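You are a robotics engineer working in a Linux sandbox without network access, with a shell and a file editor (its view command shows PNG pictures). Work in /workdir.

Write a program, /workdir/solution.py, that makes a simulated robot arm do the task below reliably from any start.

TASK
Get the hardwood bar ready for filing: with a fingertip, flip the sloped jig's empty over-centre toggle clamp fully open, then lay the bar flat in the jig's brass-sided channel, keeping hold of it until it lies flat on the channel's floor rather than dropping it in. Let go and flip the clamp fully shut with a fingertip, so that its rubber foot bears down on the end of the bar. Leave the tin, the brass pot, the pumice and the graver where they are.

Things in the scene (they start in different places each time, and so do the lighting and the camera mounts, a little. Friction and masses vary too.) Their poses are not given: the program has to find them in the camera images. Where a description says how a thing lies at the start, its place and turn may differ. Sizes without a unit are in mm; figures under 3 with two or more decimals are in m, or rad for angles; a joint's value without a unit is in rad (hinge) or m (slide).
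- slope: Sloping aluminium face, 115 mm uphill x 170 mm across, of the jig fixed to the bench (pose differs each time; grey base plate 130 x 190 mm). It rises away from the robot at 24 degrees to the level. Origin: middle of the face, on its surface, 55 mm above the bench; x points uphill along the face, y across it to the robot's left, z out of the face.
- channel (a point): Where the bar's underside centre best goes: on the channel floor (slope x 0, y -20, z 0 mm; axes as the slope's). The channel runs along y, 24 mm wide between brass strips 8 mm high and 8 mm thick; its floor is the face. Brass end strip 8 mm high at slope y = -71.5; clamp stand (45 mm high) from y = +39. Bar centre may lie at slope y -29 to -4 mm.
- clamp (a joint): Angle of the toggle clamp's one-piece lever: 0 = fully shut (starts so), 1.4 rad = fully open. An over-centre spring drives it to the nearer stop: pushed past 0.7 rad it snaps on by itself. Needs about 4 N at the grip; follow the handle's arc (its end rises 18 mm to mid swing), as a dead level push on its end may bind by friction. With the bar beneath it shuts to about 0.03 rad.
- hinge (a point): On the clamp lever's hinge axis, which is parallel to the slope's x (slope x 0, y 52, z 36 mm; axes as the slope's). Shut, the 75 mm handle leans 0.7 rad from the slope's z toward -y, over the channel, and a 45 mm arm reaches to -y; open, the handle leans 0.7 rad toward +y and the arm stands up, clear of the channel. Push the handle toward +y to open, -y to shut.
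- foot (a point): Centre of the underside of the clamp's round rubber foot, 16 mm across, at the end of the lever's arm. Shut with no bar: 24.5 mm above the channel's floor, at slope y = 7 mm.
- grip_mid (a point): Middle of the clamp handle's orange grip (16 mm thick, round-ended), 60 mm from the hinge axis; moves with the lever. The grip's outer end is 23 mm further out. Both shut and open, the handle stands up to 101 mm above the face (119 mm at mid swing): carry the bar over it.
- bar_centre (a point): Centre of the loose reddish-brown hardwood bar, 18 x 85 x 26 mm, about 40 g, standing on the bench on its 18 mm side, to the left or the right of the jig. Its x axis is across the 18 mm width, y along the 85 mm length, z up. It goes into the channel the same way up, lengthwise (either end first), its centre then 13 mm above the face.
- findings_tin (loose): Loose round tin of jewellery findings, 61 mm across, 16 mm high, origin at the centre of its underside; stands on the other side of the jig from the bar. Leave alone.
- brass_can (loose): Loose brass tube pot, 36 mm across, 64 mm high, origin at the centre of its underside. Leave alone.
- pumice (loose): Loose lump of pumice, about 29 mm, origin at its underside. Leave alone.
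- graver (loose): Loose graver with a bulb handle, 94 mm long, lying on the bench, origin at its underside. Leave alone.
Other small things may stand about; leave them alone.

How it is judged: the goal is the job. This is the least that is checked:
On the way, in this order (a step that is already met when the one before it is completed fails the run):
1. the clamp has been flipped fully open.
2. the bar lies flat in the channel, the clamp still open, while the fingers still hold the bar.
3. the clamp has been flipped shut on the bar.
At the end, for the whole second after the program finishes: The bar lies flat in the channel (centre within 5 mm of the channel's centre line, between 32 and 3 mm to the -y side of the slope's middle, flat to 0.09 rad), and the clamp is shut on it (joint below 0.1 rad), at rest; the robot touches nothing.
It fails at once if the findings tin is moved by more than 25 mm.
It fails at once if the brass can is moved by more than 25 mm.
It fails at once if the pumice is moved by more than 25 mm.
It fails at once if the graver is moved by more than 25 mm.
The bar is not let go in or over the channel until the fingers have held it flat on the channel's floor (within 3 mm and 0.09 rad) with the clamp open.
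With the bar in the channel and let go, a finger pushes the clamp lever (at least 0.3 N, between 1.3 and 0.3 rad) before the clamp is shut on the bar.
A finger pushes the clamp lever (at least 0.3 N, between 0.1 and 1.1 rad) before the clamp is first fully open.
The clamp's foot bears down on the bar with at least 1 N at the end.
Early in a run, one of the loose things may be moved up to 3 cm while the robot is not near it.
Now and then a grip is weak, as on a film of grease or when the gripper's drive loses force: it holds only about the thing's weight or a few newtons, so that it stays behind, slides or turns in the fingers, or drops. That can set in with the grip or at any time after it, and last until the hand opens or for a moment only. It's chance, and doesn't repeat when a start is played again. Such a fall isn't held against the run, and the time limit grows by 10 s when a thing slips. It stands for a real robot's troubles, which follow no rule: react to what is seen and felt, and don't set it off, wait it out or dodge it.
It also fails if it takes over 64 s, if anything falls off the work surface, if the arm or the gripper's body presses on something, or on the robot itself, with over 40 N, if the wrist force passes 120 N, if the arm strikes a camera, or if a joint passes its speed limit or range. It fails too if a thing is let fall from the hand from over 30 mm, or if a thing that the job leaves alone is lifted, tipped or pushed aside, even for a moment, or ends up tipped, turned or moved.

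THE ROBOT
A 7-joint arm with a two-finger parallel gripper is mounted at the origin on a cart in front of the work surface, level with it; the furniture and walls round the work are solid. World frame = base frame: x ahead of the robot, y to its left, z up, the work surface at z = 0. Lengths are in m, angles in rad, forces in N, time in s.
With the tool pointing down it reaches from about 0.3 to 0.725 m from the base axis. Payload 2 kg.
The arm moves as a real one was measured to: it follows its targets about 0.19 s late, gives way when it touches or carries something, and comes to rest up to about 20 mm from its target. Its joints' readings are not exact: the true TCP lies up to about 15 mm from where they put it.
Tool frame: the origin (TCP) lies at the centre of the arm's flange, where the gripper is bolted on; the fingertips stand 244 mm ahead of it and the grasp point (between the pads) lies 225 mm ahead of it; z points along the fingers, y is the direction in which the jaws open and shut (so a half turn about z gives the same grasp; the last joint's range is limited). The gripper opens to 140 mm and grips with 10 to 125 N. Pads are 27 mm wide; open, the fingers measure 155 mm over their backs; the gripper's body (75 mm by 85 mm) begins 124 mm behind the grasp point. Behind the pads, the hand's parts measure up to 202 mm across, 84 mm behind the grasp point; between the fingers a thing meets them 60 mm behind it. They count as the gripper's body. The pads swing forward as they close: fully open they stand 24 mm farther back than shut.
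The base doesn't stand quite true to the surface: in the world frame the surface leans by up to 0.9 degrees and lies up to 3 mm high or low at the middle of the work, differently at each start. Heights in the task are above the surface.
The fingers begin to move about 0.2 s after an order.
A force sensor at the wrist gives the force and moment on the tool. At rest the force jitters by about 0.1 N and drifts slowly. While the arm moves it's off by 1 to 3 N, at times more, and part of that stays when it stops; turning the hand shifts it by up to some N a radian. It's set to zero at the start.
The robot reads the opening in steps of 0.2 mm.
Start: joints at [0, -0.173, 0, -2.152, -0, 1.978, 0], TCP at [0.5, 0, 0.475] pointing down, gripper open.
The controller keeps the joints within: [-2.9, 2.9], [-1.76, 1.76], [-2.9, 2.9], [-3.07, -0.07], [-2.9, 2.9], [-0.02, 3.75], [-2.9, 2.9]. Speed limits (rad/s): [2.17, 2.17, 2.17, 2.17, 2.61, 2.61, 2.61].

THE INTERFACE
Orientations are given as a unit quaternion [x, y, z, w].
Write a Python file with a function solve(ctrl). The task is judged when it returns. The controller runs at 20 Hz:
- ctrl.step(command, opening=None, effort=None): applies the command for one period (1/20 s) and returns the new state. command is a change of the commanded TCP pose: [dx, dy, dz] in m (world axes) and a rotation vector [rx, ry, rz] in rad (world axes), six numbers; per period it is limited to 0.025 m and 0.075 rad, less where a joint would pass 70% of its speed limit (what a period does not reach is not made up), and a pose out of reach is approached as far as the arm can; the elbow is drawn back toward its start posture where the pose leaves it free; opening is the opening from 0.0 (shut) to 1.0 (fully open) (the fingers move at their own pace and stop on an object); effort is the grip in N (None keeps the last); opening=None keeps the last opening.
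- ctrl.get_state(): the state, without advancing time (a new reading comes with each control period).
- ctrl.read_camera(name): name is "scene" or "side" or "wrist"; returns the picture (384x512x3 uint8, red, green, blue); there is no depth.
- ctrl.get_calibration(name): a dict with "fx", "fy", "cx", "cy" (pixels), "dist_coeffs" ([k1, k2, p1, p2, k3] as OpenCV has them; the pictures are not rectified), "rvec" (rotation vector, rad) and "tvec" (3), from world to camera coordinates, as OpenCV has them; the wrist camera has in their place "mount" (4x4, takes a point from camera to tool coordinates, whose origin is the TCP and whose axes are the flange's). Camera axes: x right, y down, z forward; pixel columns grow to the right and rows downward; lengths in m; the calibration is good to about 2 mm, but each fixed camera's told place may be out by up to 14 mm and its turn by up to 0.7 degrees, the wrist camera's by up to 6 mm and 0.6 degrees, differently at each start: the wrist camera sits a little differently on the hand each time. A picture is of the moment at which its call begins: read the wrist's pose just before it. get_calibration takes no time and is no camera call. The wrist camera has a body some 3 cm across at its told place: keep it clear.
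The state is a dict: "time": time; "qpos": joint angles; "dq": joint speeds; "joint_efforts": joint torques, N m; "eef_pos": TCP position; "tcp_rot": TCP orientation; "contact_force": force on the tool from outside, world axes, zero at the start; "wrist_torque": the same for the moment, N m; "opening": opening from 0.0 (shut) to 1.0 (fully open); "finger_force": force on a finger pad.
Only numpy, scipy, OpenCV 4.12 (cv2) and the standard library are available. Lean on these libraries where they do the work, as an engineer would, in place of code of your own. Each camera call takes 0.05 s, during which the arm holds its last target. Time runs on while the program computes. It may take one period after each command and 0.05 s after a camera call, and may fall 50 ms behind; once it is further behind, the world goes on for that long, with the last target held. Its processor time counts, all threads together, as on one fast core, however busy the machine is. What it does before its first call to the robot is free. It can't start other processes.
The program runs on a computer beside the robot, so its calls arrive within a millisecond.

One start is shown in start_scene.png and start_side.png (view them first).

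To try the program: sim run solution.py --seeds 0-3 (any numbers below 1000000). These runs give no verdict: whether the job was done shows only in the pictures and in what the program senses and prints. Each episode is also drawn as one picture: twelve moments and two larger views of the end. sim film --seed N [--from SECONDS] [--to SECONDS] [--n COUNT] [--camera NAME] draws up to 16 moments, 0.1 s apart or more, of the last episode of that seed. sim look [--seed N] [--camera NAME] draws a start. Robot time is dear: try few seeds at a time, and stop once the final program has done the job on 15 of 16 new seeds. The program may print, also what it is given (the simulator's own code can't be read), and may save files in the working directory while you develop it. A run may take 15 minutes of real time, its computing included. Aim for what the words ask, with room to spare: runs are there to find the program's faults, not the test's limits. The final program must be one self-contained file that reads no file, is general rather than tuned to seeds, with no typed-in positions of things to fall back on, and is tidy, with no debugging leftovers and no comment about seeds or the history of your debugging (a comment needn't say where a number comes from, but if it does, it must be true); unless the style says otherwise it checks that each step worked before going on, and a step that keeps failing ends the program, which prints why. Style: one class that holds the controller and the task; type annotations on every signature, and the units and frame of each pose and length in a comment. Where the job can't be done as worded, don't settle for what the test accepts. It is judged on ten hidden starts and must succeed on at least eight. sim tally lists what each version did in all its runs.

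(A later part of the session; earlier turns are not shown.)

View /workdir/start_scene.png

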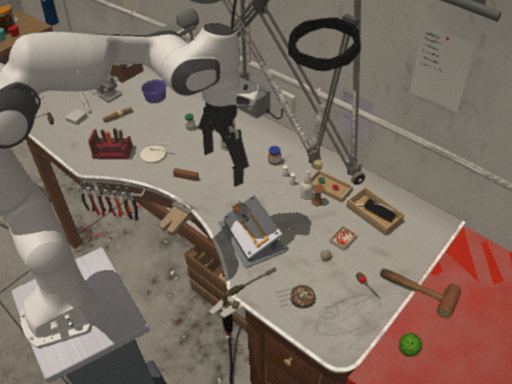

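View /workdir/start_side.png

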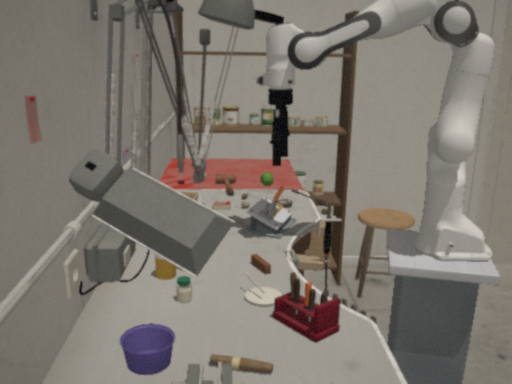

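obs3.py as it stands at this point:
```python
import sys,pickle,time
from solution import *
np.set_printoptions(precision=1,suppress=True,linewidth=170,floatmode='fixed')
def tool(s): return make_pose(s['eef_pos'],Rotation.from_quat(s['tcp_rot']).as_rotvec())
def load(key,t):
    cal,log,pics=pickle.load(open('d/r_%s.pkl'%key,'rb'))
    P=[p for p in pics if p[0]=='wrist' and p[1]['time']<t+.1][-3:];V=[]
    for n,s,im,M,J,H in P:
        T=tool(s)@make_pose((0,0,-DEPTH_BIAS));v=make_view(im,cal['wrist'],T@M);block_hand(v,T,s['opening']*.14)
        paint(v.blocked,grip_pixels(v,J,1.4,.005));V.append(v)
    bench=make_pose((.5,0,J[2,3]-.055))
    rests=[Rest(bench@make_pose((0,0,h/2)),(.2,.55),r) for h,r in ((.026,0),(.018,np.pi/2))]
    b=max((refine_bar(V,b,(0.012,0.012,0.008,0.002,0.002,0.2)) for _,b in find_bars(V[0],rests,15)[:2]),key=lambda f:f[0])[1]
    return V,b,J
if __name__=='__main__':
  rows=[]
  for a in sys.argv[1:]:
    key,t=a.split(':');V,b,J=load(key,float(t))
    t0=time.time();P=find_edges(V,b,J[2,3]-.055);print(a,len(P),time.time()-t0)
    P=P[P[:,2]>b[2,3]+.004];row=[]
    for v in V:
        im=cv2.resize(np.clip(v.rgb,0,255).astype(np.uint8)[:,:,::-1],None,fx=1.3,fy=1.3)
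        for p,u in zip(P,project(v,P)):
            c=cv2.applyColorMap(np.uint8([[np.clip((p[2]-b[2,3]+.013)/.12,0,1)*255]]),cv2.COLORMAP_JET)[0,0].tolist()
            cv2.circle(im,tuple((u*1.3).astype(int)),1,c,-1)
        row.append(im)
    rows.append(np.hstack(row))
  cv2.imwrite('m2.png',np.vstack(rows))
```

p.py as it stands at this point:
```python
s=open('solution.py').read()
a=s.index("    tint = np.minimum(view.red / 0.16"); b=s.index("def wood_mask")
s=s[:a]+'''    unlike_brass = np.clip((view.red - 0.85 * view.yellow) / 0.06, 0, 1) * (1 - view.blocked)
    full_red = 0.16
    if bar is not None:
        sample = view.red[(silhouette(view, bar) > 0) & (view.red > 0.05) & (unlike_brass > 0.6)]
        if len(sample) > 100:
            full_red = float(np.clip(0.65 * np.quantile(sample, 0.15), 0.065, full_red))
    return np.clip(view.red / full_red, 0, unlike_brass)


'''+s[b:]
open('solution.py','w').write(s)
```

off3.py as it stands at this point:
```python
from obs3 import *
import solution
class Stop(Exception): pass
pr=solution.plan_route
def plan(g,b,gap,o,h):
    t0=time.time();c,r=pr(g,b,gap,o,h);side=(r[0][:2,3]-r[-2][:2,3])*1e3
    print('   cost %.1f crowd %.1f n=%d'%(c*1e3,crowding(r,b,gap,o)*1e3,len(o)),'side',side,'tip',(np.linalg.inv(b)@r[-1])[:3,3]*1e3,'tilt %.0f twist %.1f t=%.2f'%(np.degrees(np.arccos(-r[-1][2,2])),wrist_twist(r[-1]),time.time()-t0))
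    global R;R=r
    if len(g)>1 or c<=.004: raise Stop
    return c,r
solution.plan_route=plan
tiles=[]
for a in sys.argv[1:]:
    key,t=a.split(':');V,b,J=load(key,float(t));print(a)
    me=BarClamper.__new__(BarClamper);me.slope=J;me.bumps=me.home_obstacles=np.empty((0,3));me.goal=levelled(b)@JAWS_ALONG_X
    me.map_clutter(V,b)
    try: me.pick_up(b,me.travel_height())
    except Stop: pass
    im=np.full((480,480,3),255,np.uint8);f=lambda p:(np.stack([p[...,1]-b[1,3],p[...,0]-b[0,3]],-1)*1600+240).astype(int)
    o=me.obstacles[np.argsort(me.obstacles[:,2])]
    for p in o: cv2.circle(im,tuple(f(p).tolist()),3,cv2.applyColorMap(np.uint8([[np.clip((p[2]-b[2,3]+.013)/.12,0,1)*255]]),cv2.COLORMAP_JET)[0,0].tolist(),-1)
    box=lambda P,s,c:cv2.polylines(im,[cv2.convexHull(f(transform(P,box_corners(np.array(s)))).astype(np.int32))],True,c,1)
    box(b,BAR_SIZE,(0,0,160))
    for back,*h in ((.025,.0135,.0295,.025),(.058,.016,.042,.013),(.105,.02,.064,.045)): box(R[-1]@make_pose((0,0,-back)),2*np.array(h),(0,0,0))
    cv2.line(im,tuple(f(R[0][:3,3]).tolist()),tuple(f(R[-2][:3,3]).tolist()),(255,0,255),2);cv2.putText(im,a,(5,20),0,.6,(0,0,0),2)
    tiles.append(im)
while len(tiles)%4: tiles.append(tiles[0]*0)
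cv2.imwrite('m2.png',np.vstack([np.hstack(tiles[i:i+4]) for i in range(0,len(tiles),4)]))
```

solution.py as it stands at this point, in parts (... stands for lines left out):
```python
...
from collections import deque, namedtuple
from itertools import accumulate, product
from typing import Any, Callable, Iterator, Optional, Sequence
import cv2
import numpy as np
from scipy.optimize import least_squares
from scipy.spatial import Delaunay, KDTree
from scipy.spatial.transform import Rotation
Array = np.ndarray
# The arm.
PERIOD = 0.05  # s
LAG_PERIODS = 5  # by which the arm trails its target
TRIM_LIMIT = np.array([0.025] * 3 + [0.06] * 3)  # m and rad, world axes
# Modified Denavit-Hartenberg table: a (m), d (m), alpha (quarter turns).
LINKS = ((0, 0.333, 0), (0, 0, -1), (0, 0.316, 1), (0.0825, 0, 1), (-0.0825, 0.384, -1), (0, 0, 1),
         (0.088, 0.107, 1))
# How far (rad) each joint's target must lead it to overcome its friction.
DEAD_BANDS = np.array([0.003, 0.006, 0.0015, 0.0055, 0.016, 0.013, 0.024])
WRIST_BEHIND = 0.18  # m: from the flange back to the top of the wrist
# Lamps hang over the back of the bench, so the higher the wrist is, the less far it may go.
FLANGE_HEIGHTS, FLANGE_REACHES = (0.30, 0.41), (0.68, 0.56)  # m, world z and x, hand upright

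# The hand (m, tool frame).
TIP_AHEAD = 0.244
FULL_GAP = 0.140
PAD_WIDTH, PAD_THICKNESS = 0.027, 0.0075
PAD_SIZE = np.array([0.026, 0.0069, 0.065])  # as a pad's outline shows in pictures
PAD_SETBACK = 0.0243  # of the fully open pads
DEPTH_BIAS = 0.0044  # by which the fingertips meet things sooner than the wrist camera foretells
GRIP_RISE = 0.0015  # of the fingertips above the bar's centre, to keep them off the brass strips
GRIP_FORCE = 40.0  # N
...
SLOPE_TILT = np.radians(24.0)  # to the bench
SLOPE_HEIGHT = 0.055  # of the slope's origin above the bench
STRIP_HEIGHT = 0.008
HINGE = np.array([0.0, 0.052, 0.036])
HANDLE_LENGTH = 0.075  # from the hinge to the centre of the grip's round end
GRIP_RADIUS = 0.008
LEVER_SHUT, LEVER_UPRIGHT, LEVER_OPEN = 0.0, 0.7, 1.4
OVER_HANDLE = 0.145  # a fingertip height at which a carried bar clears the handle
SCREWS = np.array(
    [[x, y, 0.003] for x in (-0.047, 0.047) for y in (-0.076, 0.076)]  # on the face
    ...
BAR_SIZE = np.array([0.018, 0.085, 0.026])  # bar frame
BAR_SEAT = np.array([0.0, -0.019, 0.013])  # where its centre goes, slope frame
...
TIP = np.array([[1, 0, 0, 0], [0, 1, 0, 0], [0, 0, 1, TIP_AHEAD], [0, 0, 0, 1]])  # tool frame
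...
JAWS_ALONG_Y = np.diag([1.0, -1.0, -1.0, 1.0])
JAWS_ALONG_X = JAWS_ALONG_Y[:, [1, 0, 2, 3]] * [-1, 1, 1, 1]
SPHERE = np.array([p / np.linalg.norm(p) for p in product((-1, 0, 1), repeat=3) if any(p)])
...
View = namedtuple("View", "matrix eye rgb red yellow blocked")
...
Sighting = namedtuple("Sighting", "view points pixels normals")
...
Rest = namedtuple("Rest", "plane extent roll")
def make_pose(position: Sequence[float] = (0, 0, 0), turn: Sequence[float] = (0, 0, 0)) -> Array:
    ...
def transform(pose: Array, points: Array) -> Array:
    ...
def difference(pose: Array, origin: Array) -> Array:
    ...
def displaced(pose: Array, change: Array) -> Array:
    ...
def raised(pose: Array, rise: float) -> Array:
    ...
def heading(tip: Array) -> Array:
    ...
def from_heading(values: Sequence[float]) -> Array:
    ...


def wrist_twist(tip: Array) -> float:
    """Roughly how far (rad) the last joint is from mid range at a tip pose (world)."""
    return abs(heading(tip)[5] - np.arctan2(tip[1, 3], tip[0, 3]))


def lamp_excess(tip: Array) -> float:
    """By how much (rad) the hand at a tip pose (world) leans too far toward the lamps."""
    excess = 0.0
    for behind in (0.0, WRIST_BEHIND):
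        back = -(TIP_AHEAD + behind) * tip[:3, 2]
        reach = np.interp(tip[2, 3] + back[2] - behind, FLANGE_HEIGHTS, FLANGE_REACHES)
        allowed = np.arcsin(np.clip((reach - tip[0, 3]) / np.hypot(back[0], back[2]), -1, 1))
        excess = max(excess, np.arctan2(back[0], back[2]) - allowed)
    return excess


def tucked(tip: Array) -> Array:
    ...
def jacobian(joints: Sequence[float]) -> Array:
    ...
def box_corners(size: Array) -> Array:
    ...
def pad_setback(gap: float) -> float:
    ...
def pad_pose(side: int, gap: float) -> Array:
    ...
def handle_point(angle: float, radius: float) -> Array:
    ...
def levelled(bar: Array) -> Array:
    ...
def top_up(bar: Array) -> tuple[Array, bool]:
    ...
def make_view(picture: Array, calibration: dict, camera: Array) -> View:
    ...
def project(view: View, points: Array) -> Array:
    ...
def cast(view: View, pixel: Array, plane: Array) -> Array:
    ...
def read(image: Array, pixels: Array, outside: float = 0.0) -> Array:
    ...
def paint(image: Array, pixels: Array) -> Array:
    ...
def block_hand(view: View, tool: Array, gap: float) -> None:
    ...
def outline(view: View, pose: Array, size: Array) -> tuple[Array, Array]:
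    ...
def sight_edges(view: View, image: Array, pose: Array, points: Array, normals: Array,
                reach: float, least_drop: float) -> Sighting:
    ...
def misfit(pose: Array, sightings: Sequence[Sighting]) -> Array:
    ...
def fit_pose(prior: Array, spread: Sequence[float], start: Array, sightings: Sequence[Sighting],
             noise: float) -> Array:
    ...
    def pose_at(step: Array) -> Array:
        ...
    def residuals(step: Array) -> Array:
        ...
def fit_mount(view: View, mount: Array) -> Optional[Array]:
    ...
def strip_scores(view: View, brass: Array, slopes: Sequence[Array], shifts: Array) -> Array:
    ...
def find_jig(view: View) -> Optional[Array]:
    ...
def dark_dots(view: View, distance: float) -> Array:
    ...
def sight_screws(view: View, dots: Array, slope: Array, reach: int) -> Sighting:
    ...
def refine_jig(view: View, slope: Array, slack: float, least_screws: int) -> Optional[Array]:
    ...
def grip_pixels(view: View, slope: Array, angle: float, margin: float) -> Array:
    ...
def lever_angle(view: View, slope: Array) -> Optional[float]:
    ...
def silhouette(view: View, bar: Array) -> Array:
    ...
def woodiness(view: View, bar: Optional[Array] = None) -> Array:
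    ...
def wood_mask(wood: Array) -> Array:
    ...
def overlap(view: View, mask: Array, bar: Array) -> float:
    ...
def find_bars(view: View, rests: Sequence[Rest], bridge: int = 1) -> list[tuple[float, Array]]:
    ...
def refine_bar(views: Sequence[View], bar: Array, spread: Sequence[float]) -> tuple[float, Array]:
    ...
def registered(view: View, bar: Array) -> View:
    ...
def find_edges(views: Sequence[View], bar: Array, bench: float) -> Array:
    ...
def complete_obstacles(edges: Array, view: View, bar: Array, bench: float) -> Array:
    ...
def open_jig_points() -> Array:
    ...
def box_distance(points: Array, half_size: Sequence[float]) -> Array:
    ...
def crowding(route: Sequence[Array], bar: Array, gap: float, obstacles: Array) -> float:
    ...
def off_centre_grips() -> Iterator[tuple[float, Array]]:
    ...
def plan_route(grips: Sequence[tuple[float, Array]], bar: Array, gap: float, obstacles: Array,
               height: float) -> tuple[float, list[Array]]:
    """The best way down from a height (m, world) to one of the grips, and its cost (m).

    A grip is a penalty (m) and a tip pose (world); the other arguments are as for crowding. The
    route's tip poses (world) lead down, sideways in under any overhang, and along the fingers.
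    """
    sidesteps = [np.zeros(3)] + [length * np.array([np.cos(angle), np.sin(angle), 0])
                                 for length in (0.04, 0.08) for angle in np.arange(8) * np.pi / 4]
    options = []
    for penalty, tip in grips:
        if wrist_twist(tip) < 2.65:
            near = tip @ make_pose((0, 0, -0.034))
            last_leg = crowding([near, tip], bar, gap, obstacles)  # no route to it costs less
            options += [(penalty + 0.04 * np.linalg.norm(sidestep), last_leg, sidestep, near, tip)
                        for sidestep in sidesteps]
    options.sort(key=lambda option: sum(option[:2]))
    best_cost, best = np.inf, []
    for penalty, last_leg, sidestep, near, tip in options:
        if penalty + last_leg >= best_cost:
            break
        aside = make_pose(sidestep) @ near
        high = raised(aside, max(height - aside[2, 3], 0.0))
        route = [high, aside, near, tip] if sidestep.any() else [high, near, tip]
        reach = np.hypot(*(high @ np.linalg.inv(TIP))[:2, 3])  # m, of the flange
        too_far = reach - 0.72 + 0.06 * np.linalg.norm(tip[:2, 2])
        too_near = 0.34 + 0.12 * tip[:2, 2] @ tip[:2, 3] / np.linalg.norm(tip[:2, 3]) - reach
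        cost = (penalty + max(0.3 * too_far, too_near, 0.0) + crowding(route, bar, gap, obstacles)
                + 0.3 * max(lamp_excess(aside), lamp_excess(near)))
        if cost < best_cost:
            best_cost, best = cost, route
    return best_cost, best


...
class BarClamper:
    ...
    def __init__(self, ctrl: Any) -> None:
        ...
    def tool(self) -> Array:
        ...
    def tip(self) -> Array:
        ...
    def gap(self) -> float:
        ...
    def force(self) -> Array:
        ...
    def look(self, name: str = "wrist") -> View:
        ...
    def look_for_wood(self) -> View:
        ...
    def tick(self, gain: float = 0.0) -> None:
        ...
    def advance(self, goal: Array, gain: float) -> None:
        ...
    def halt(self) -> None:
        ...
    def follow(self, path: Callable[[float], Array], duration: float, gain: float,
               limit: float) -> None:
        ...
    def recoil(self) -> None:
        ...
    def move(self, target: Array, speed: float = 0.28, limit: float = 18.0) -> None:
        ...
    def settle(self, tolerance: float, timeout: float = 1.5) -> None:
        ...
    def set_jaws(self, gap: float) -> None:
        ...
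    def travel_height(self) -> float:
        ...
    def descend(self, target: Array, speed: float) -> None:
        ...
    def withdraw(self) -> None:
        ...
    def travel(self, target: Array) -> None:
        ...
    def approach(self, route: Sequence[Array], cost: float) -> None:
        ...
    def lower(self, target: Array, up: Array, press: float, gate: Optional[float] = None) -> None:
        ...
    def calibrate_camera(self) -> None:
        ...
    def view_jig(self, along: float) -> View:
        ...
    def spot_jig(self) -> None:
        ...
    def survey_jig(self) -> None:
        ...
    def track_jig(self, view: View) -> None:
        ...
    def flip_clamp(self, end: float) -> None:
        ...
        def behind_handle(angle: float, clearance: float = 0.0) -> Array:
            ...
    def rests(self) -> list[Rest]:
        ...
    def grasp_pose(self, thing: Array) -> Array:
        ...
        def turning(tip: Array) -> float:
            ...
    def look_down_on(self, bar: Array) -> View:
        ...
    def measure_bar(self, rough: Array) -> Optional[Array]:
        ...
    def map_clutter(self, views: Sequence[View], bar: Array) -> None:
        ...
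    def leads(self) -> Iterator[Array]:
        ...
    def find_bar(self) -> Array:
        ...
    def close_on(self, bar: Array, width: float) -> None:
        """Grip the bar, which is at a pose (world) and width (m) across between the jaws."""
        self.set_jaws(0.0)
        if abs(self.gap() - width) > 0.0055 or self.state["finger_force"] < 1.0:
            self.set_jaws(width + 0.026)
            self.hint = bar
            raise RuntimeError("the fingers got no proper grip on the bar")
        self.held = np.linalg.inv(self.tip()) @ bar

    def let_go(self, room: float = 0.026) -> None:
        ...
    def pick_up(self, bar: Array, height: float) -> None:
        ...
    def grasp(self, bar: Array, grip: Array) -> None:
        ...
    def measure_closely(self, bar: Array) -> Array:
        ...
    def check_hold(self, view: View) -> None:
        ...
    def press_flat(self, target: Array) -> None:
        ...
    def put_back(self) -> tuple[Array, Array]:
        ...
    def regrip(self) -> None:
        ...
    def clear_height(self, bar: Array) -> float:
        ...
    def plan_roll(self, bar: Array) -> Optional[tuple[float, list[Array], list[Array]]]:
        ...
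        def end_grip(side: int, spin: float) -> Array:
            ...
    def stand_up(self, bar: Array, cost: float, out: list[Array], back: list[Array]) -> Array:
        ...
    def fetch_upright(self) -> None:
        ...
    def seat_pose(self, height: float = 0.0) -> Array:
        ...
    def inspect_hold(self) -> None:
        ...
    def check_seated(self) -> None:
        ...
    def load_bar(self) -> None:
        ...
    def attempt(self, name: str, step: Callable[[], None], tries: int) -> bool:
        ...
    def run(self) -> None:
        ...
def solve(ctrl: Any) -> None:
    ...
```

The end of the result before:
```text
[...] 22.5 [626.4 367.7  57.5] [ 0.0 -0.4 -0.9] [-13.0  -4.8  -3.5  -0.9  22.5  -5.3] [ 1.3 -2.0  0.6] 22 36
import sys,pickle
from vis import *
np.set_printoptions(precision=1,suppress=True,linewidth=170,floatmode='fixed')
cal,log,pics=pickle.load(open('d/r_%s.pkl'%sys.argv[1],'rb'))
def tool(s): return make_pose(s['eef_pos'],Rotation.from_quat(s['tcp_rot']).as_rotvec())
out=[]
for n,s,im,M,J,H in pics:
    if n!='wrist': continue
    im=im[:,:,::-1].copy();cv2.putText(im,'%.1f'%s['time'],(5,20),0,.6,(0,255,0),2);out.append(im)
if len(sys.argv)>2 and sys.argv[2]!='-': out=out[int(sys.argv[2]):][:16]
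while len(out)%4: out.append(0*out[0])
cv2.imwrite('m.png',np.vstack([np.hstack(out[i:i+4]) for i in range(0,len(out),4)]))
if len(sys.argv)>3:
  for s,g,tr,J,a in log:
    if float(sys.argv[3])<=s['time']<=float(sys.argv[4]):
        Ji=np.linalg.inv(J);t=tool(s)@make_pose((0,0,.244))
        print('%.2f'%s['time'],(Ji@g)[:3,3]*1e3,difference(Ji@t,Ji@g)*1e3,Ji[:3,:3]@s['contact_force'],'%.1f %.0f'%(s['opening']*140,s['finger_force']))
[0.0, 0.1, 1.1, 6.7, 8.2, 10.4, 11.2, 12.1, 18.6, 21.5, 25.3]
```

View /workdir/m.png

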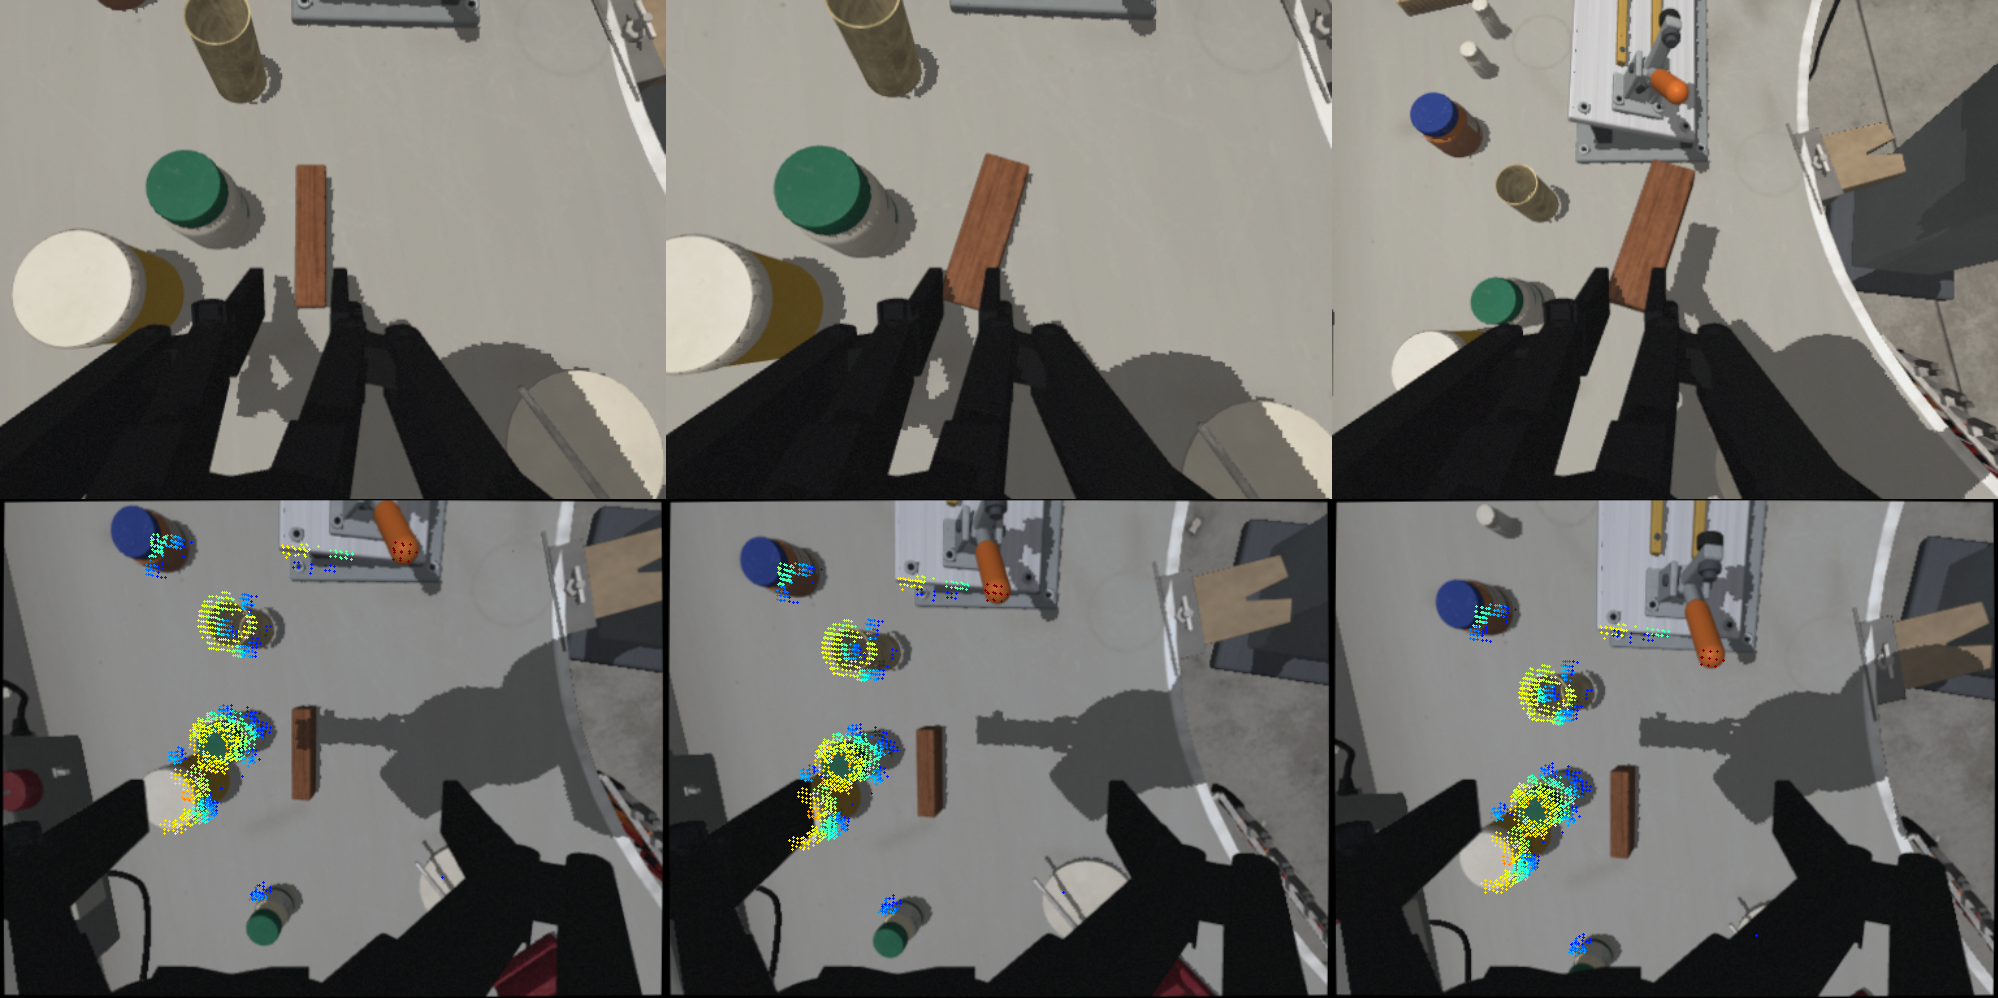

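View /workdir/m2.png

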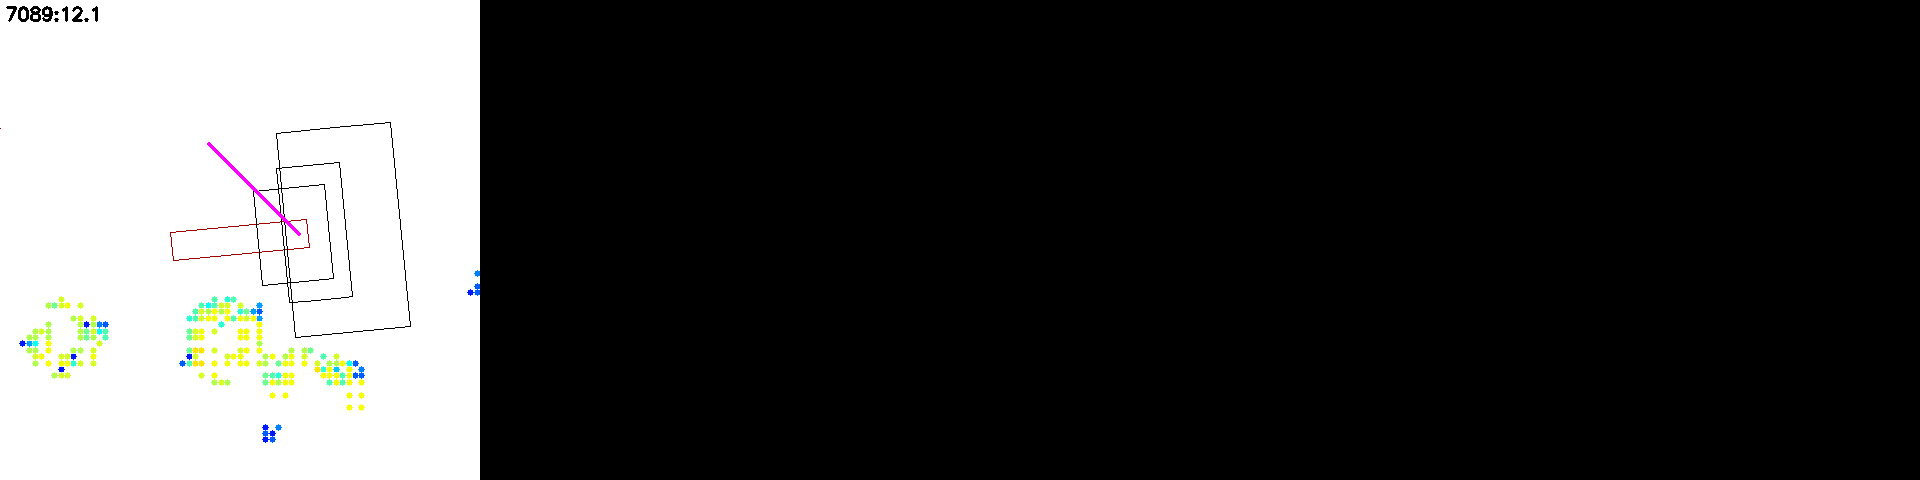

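```bash
cd /workdir; cat > jj.py <<'E'
from obs3 import *
key,t0,t1=sys.argv[1],float(sys.argv[2]),float(sys.argv[3])
cal,log,pics=pickle.load(open('d/r_%s.pkl'%key,'rb'))
L=[l for l in log if t0<=l[0]['time']<=t1];q0=np.array(L[0][0]['qpos']);print(q0.round(2).tolist())
lead=np.zeros(7);want=np.zeros(7);prev=None;cmd=np.zeros(7)
for i,(s,g,tr,J,a) in enumerate(log):
    Jp=np.linalg.pinv(jacobian(s['qpos']))
    if prev is not None:
        turns=Jp@difference(g,prev)
        if abs(turns).max()>1e-5: lead+=.5*(DEAD_BANDS*np.tanh(15*turns/abs(turns).max())-lead)
        if t0<=s['time']<=t1:
            want+=turns
            if i%2: print('%.1f'%s['time'],'q',((np.array(s['qpos'])-q0)*1e3).round().astype(int),'want',(want*1e3).round().astype(int),'lead',(lead*1e3).round().astype(int),'trim',(tr*1e3).round().astype(int))
    prev=g
E
python jj.py 7089 18.0 20.2
```

```text
[0.73, 1.05, -0.11, -0.78, -0.24, 1.57, -0.97]
18.0 q [0 0 0 0 0 0 0] want [ -1  19   0  34   1 -14  -3] lead [ -1   6   0   5   9 -13 -22] trim [  9   3   5  -7 -17   2]
18.1 q [  0  65 -16 103  18 -35 -11] want [ -4  53  -1  96   4 -42  -9] lead [ -2   6   0   5   9 -13 -21] trim [ 10   4   5  -5 -19   3]
18.2 q [  0 107 -32 175  35 -48 -20] want [ -5  71  -1 128   5 -56 -12] lead [ -2   6   0   5   9 -13 -21] trim [ 11   5   6  -3 -22   4]
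18.3 q [  0 129 -43 217  47 -55 -26] want [ -5  71  -1 128   5 -56 -12] lead [ -2   6   0   5   9 -13 -21] trim [ 11   5   7  -2 -22   4]
18.4 q [  2 139 -48 239  52 -61 -29] want [ -5  71  -1 128   5 -56 -12] lead [ -2   6   0   5   9 -13 -21] trim [ 11   6   7  -2 -22   4]
18.5 q [  3 143 -51 251  54 -64 -30] want [ -5  71  -1 128   5 -56 -12] lead [ -2   6   0   5   9 -13 -21] trim [ 11   6   7  -3 -21   4]
18.6 q [  5 145 -54 258  57 -67 -30] want [ -5  71  -1 128   5 -56 -12] lead [ -2   6   0   5   9 -13 -21] trim [ 11   7   8  -5 -19   3]
18.8 q [  9 147 -61 262  63 -70 -31] want [ -4  61  -1 109   4 -47 -11] lead [ 1 -3  1 -3 -7  6 10] trim [ 11   7   8  -6 -18   3]
18.9 q [ 11 148 -69 266  63 -70 -31] want [  0  32   2  53   0 -20  -6] lead [  2  -5   1  -5 -11  11  17] trim [ 11   7   8  -7 -17   2]
19.0 q [ 14 148 -78 270  65 -70 -31] want [  6 -18   6 -43  -7  25   1] lead [  2  -6   1  -5 -13  13  19] trim [ 11   7   8  -7 -15   2]
19.1 q [ 17 148 -85 270  66 -70 -31] want [  16  -86   12 -171  -17   85   12] lead [  2  -6   1  -5 -13  13  20] trim [ 10   8   7  -7 -12   1]
19.2 q [ 18 148 -86 268  66 -66 -31] want [  27 -163   19 -319  -28  154   24] lead [  2  -6   1  -5 -13  13  20] trim [10  8  6 -7 -9  1]
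19.3 q [ 19 148 -86 259  66 -53 -31] want [  38 -237   24 -462  -38  221   35] lead [  2  -6   1  -5 -13  13  20] trim [ 9  8  5 -7 -5  0]
19.4 q [ 20 147 -86 242  66 -37 -31] want [  47 -297   28 -579  -46  278   43] lead [  2  -6   1  -5 -12  13  19] trim [ 8  7  5 -7 -1 -1]
19.5 q [ 21 141 -86 218  66 -19 -31] want [  54 -342   29 -668  -51  322   50] lead [  2  -6   0  -5 -11  13  19] trim [ 7  7  4 -7  2 -2]
19.6 q [ 22 132 -86 190  66  -3 -31] want [  59 -375   30 -736  -55  357   54] lead [  2  -6   0  -5 -11  13  18] trim [ 6  7  4 -7  6 -3]
19.7 q [ 23 118 -86 163  66  11 -31] want [  63 -400   31 -788  -57  384   57] lead [  2  -6   0  -5 -11  13  17] trim [ 5  6  5 -7  9 -4]
19.8 q [ 25 102 -86 133  66  24 -31] want [  66 -418   31 -829  -59  406   59] lead [  2  -6   0  -5 -11  13  17] trim [ 4  6  4 -7 12 -5]
19.9 q [ 27  86 -86 104  66  36 -31] want [  68 -432   31 -859  -61  423   61] lead [  2  -6   0  -5 -11  13  16] trim [ 3  6  4 -7 15 -6]
20.0 q [ 29  72 -86  78  66  47 -31] want [  69 -441   31 -880  -62  435   62] lead [  2  -6   0  -5 -11  13  15] trim [ 3  5  3 -7 17 -7]
20.1 q [ 30  59 -86  54  66  56 -31] want [  70 -447   31 -894  -63  443   63] lead [  2  -6   0  -5 -11  13  14] trim [ 2  5  3 -8 19 -8]
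20.2 q [ 32  48 -86  33  66  61 -31] want [  71 -450   31 -901  -64  447   63] lead [  2  -6   0  -5 -11  13  13] trim [ 1  4  1 -8 21 -8]
```

```bash
cd /workdir; grep -h gap d/l_* | awk '{printf "%s/%s ",$3,$4}'; echo; cat > st2.py <<'E'
from obs3 import *
import glob,os
def stretch(tip):
    hub=transform(tip,np.array([0,0,-(TIP_AHEAD+.107)]))-[0,0,.333];a=hub@tip[:3,2]
    return np.hypot(a,np.sqrt(hub@hub-a*a)-.088)
for f in sorted(glob.glob('d/l_*.txt'),key=os.path.getmtime)[::-1][:14]:
    key=f[4:8];cal,log,pics=pickle.load(open('d/r_%s.pkl'%key,'rb'))
    s,g=max(log,key=lambda l:l[0]['qpos'][3])[:2]
    q4=s['qpos'][3];D=np.sqrt(.3266**2+.3928**2+2*.3266*.3928*np.cos(q4+.467))
    tc=[float(l.split()[0]) for l in open(f) if 'close_on' in l][0]
    L=[l for l in log if tc-3.5<l[0]['time']<=tc];G=L[-1][1]
    E=np.array([(np.linalg.inv(G)@tool(l[0])@TIP)[:3,3]*1e3 for l in L]);k=np.flatnonzero(E[:,2]<-20);E=E[k[-1] if len(k) else 0:]
    print(key,'q4 %.2f D %.3f est %.3f goal %.3f'%(q4,D,stretch(tool(s)@TIP),stretch(g)),'lateral at entry %.1f max %.1f'%(E[0,1],abs(E[:,1]).max()),'gap',round(L[-1][0]['opening']*140))
E
python st2.py
```

```text
15.5/42 15.5/42 15.5/42 15.5/42 15.5/42 15.5/42 15.5/42 15.3/42 15.3/52 15.3/53 15.3/52 15.3/42 15.0/53 15.0/42 15.0/41 15.5/42 15.3/42 15.5/42 22.6/35 15.3/52 15.3/42 15.5/42 15.5/42 23.0/42 22.8/40 15.5/42 15.3/52 15.0/52 15.0/52 15.5/42 82.5/42 15.5/42 15.5/42 
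7089 q4 -0.51 D 0.719 est 0.719 goal 0.722 lateral at entry 11.8 max 11.8 gap 36
4263 q4 -1.72 D 0.584 est 0.584 goal 0.570 lateral at entry 2.5 max 2.5 gap 44
6566 q4 -1.63 D 0.602 est 0.601 goal 0.594 lateral at entry -3.9 max 5.1 gap 44
8761 q4 -1.60 D 0.608 est 0.608 goal 0.598 lateral at entry -2.6 max 5.1 gap 44
9950 q4 -0.87 D 0.705 est 0.705 goal 0.701 lateral at entry -4.0 max 4.0 gap 36
7450 q4 -1.23 D 0.668 est 0.667 goal 0.664 lateral at entry 5.4 max 5.4 gap 36
4784 q4 -1.67 D 0.595 est 0.595 goal 0.580 lateral at entry 2.3 max 2.3 gap 44
2443 q4 -2.14 D 0.485 est 0.485 goal 0.469 lateral at entry -3.9 max 3.9 gap 44
7459 q4 -1.80 D 0.566 est 0.566 goal 0.564 lateral at entry 2.1 max 2.1 gap 46
9636 q4 -1.27 D 0.662 est 0.659 goal 0.659 lateral at entry 2.2 max 2.2 gap 46
1793 q4 -1.65 D 0.599 est 0.599 goal 0.595 lateral at entry 0.5 max 1.8 gap 46
1424 q4 -1.39 D 0.646 est 0.646 goal 0.642 lateral at entry 1.1 max 2.9 gap 46
6471 q4 -1.50 D 0.627 est 0.627 goal 0.615 lateral at entry 3.6 max 3.8 gap 46
5214 q4 -1.99 D 0.523 est 0.523 goal 0.513 lateral at entry -0.6 max 2.6 gap 46
```

```bash
cd /workdir; cp solution.py v27.py; cat > p.py <<'E'
s=open('solution.py').read()
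def rep(a,b,n=1):
    global s
    assert s.count(a)==n,(a,s.count(a)); s=s.replace(a,b)
rep('''# How far (rad) each joint''','''EASY_STRETCH = 0.68  # m, from shoulder to wrist; at 0.72 the elbow is straight and may flip over
# How far (rad) each joint''')
rep('''def lamp_excess(''','''def stretch(tip: Array) -> float:
    """Distance (m) from the arm's shoulder to its wrist's centre at a tip pose (world)."""
    shoulder = transform(np.linalg.inv(tip), np.array([0, 0, LINKS[0][1]]))  # m, tip frame
    aside, behind, _ = LINKS[-1]
    return np.hypot(np.hypot(*shoulder[:2]) - aside, shoulder[2] + TIP_AHEAD + behind)


def lamp_excess(''')
rep('''        too_far = reach - 0.72 + 0.06 * np.linalg.norm(tip[:2, 2])
''','''        too_far = max(max(map(stretch, route)) - EASY_STRETCH, 0.0)
''')
rep('''        cost = (penalty + max(0.3 * too_far, too_near, 0.0) + crowding(route, bar, gap, obstacles)
                + 0.3 * max(lamp_excess(aside), lamp_excess(near)))
''','''        cost = (penalty + 0.04 * (too_far / 0.02) ** 3 + max(too_near, 0.0)
                + 0.3 * max(lamp_excess(aside), lamp_excess(near))
                + crowding(route, bar, gap, obstacles))
''')
rep('''        if abs(self.gap() - width) > 0.0055 or self.state["finger_force"] < 1.0:
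''','''        squeeze = width - self.gap()  # m: in a firm grip the opening reads about 3 mm short
        if not -0.001 < squeeze < 0.0055 or self.state["finger_force"] < 1.0:
''')
open('solution.py','w').write(s)
E
sed -i "s/'tilt %.0f twist %.1f t=%.2f'%(np/'stretch %.3f'%max(map(solution.stretch,r)) if hasattr(solution,'stretch') else '','tilt %.0f twist %.1f t=%.2f'%(np/" off3.py
A=$(for k in 7089 9950 7450 2443 8761 6566 9636 1424; do echo $k:$(grep -m1 pick_up d/l_$k.txt | cut -d' ' -f1); done); python off3.py $A > a.txt; python p.py; awk 'length>100' solution.py; python off3.py $A >b.txt; cat a.txt b.txt
```

View /workdir/m2.png

```text
7089:12.1
   cost 104.9 crowd 103.3 n=955 side [-28.3  28.3] tip [-0.0 -0.0  1.5]  tilt 0 twist 1.2 t=0.06
   cost 21.4 crowd 0.9 n=955 side [-56.6 -56.6] tip [ 0.0 24.0  3.7]  tilt 23 twist 1.2 t=0.67
9950:9.9
   cost 125.9 crowd 125.9 n=825 side [0.0 0.0] tip [-0.0  0.0  1.5]  tilt 0 twist 0.4 t=0.01
   cost 37.8 crowd 20.2 n=825 side [0.0 0.0] tip [-0.0 24.0  1.9]  tilt 11 twist 0.4 t=0.10
7450:10.6
   cost 395.7 crowd 395.7 n=815 side [0.0 0.0] tip [0.0 0.0 1.5]  tilt 0 twist 0.9 t=0.01
   cost 43.2 crowd 26.9 n=815 side [-40.0   0.0] tip [  0.0 -31.0   1.9]  tilt 11 twist 0.9 t=0.16
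2443:10.7
   cost 98.5 crowd 96.9 n=1053 side [28.3 28.3] tip [0.0 0.0 1.5]  tilt 0 twist 1.9 t=0.03
   cost 30.6 crowd 14.9 n=1053 side [-28.3  28.3] tip [  0.0 -12.0   5.3]  tilt 34 twist 1.9 t=0.12
8761:10.7
   cost 62.0 crowd 62.0 n=525 side [0.0 0.0] tip [-0.0 -0.0  1.5]  tilt 0 twist 1.2 t=0.01
   cost 8.2 crowd 0.0 n=525 side [0.0 0.0] tip [ 0.0 12.0  1.9]  tilt 11 twist 2.0 t=0.07
6566:10.4
   cost 0.0 crowd 0.0 n=617 side [0.0 0.0] tip [0.0 0.0 1.5]  tilt 0 twist 0.9 t=0.01
9636:10.2
   cost 0.0 crowd 0.0 n=450 side [0.0 0.0] tip [0.0 0.0 1.5]  tilt 0 twist 0.2 t=0.01
1424:10.6
   cost 0.0 crowd 0.0 n=316 side [0.0 0.0] tip [ 0.0 -0.0  1.5]  tilt 0 twist 0.6 t=0.01
7089:12.1
   cost 103.3 crowd 103.3 n=955 side [0.0 0.0] tip [-0.0 -0.0  1.5] stretch 0.674 tilt 0 twist 1.2 t=0.02
   cost 25.2 crowd 4.8 n=955 side [-40.0   0.0] tip [-0.0 31.0  1.9] stretch 0.689 tilt 11 twist 1.1 t=0.85
9950:9.9
   cost 125.9 crowd 125.9 n=825 side [0.0 0.0] tip [-0.0  0.0  1.5] stretch 0.503 tilt 0 twist 0.4 t=0.01
   cost 37.8 crowd 20.2 n=825 side [0.0 0.0] tip [-0.0 24.0  1.9] stretch 0.411 tilt 11 twist 0.4 t=0.10
7450:10.6
   cost 395.7 crowd 395.7 n=815 side [0.0 0.0] tip [0.0 0.0 1.5] stretch 0.633 tilt 0 twist 0.9 t=0.01
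   cost 43.2 crowd 26.9 n=815 side [-40.0   0.0] tip [  0.0 -31.0   1.9] stretch 0.671 tilt 11 twist 0.9 t=0.19
2443:10.7
   cost 98.5 crowd 96.9 n=1053 side [28.3 28.3] tip [0.0 0.0 1.5] stretch 0.480 tilt 0 twist 1.9 t=0.04
   cost 30.6 crowd 14.9 n=1053 side [-28.3  28.3] tip [  0.0 -12.0   5.3] stretch 0.391 tilt 34 twist 1.9 t=0.15
8761:10.7
   cost 62.0 crowd 62.0 n=525 side [0.0 0.0] tip [-0.0 -0.0  1.5] stretch 0.606 tilt 0 twist 1.2 t=0.01
   cost 8.2 crowd 0.0 n=525 side [0.0 0.0] tip [ 0.0 12.0  1.9] stretch 0.574 tilt 11 twist 2.0 t=0.06
6566:10.4
   cost 0.0 crowd 0.0 n=617 side [0.0 0.0] tip [0.0 0.0 1.5] stretch 0.600 tilt 0 twist 0.9 t=0.01
9636:10.2
   cost 0.0 crowd 0.0 n=450 side [0.0 0.0] tip [0.0 0.0 1.5] stretch 0.581 tilt 0 twist 0.2 t=0.01
1424:10.6
   cost 0.0 crowd 0.0 n=316 side [0.0 0.0] tip [ 0.0 -0.0  1.5] stretch 0.655 tilt 0 twist 0.6 t=0.01
```

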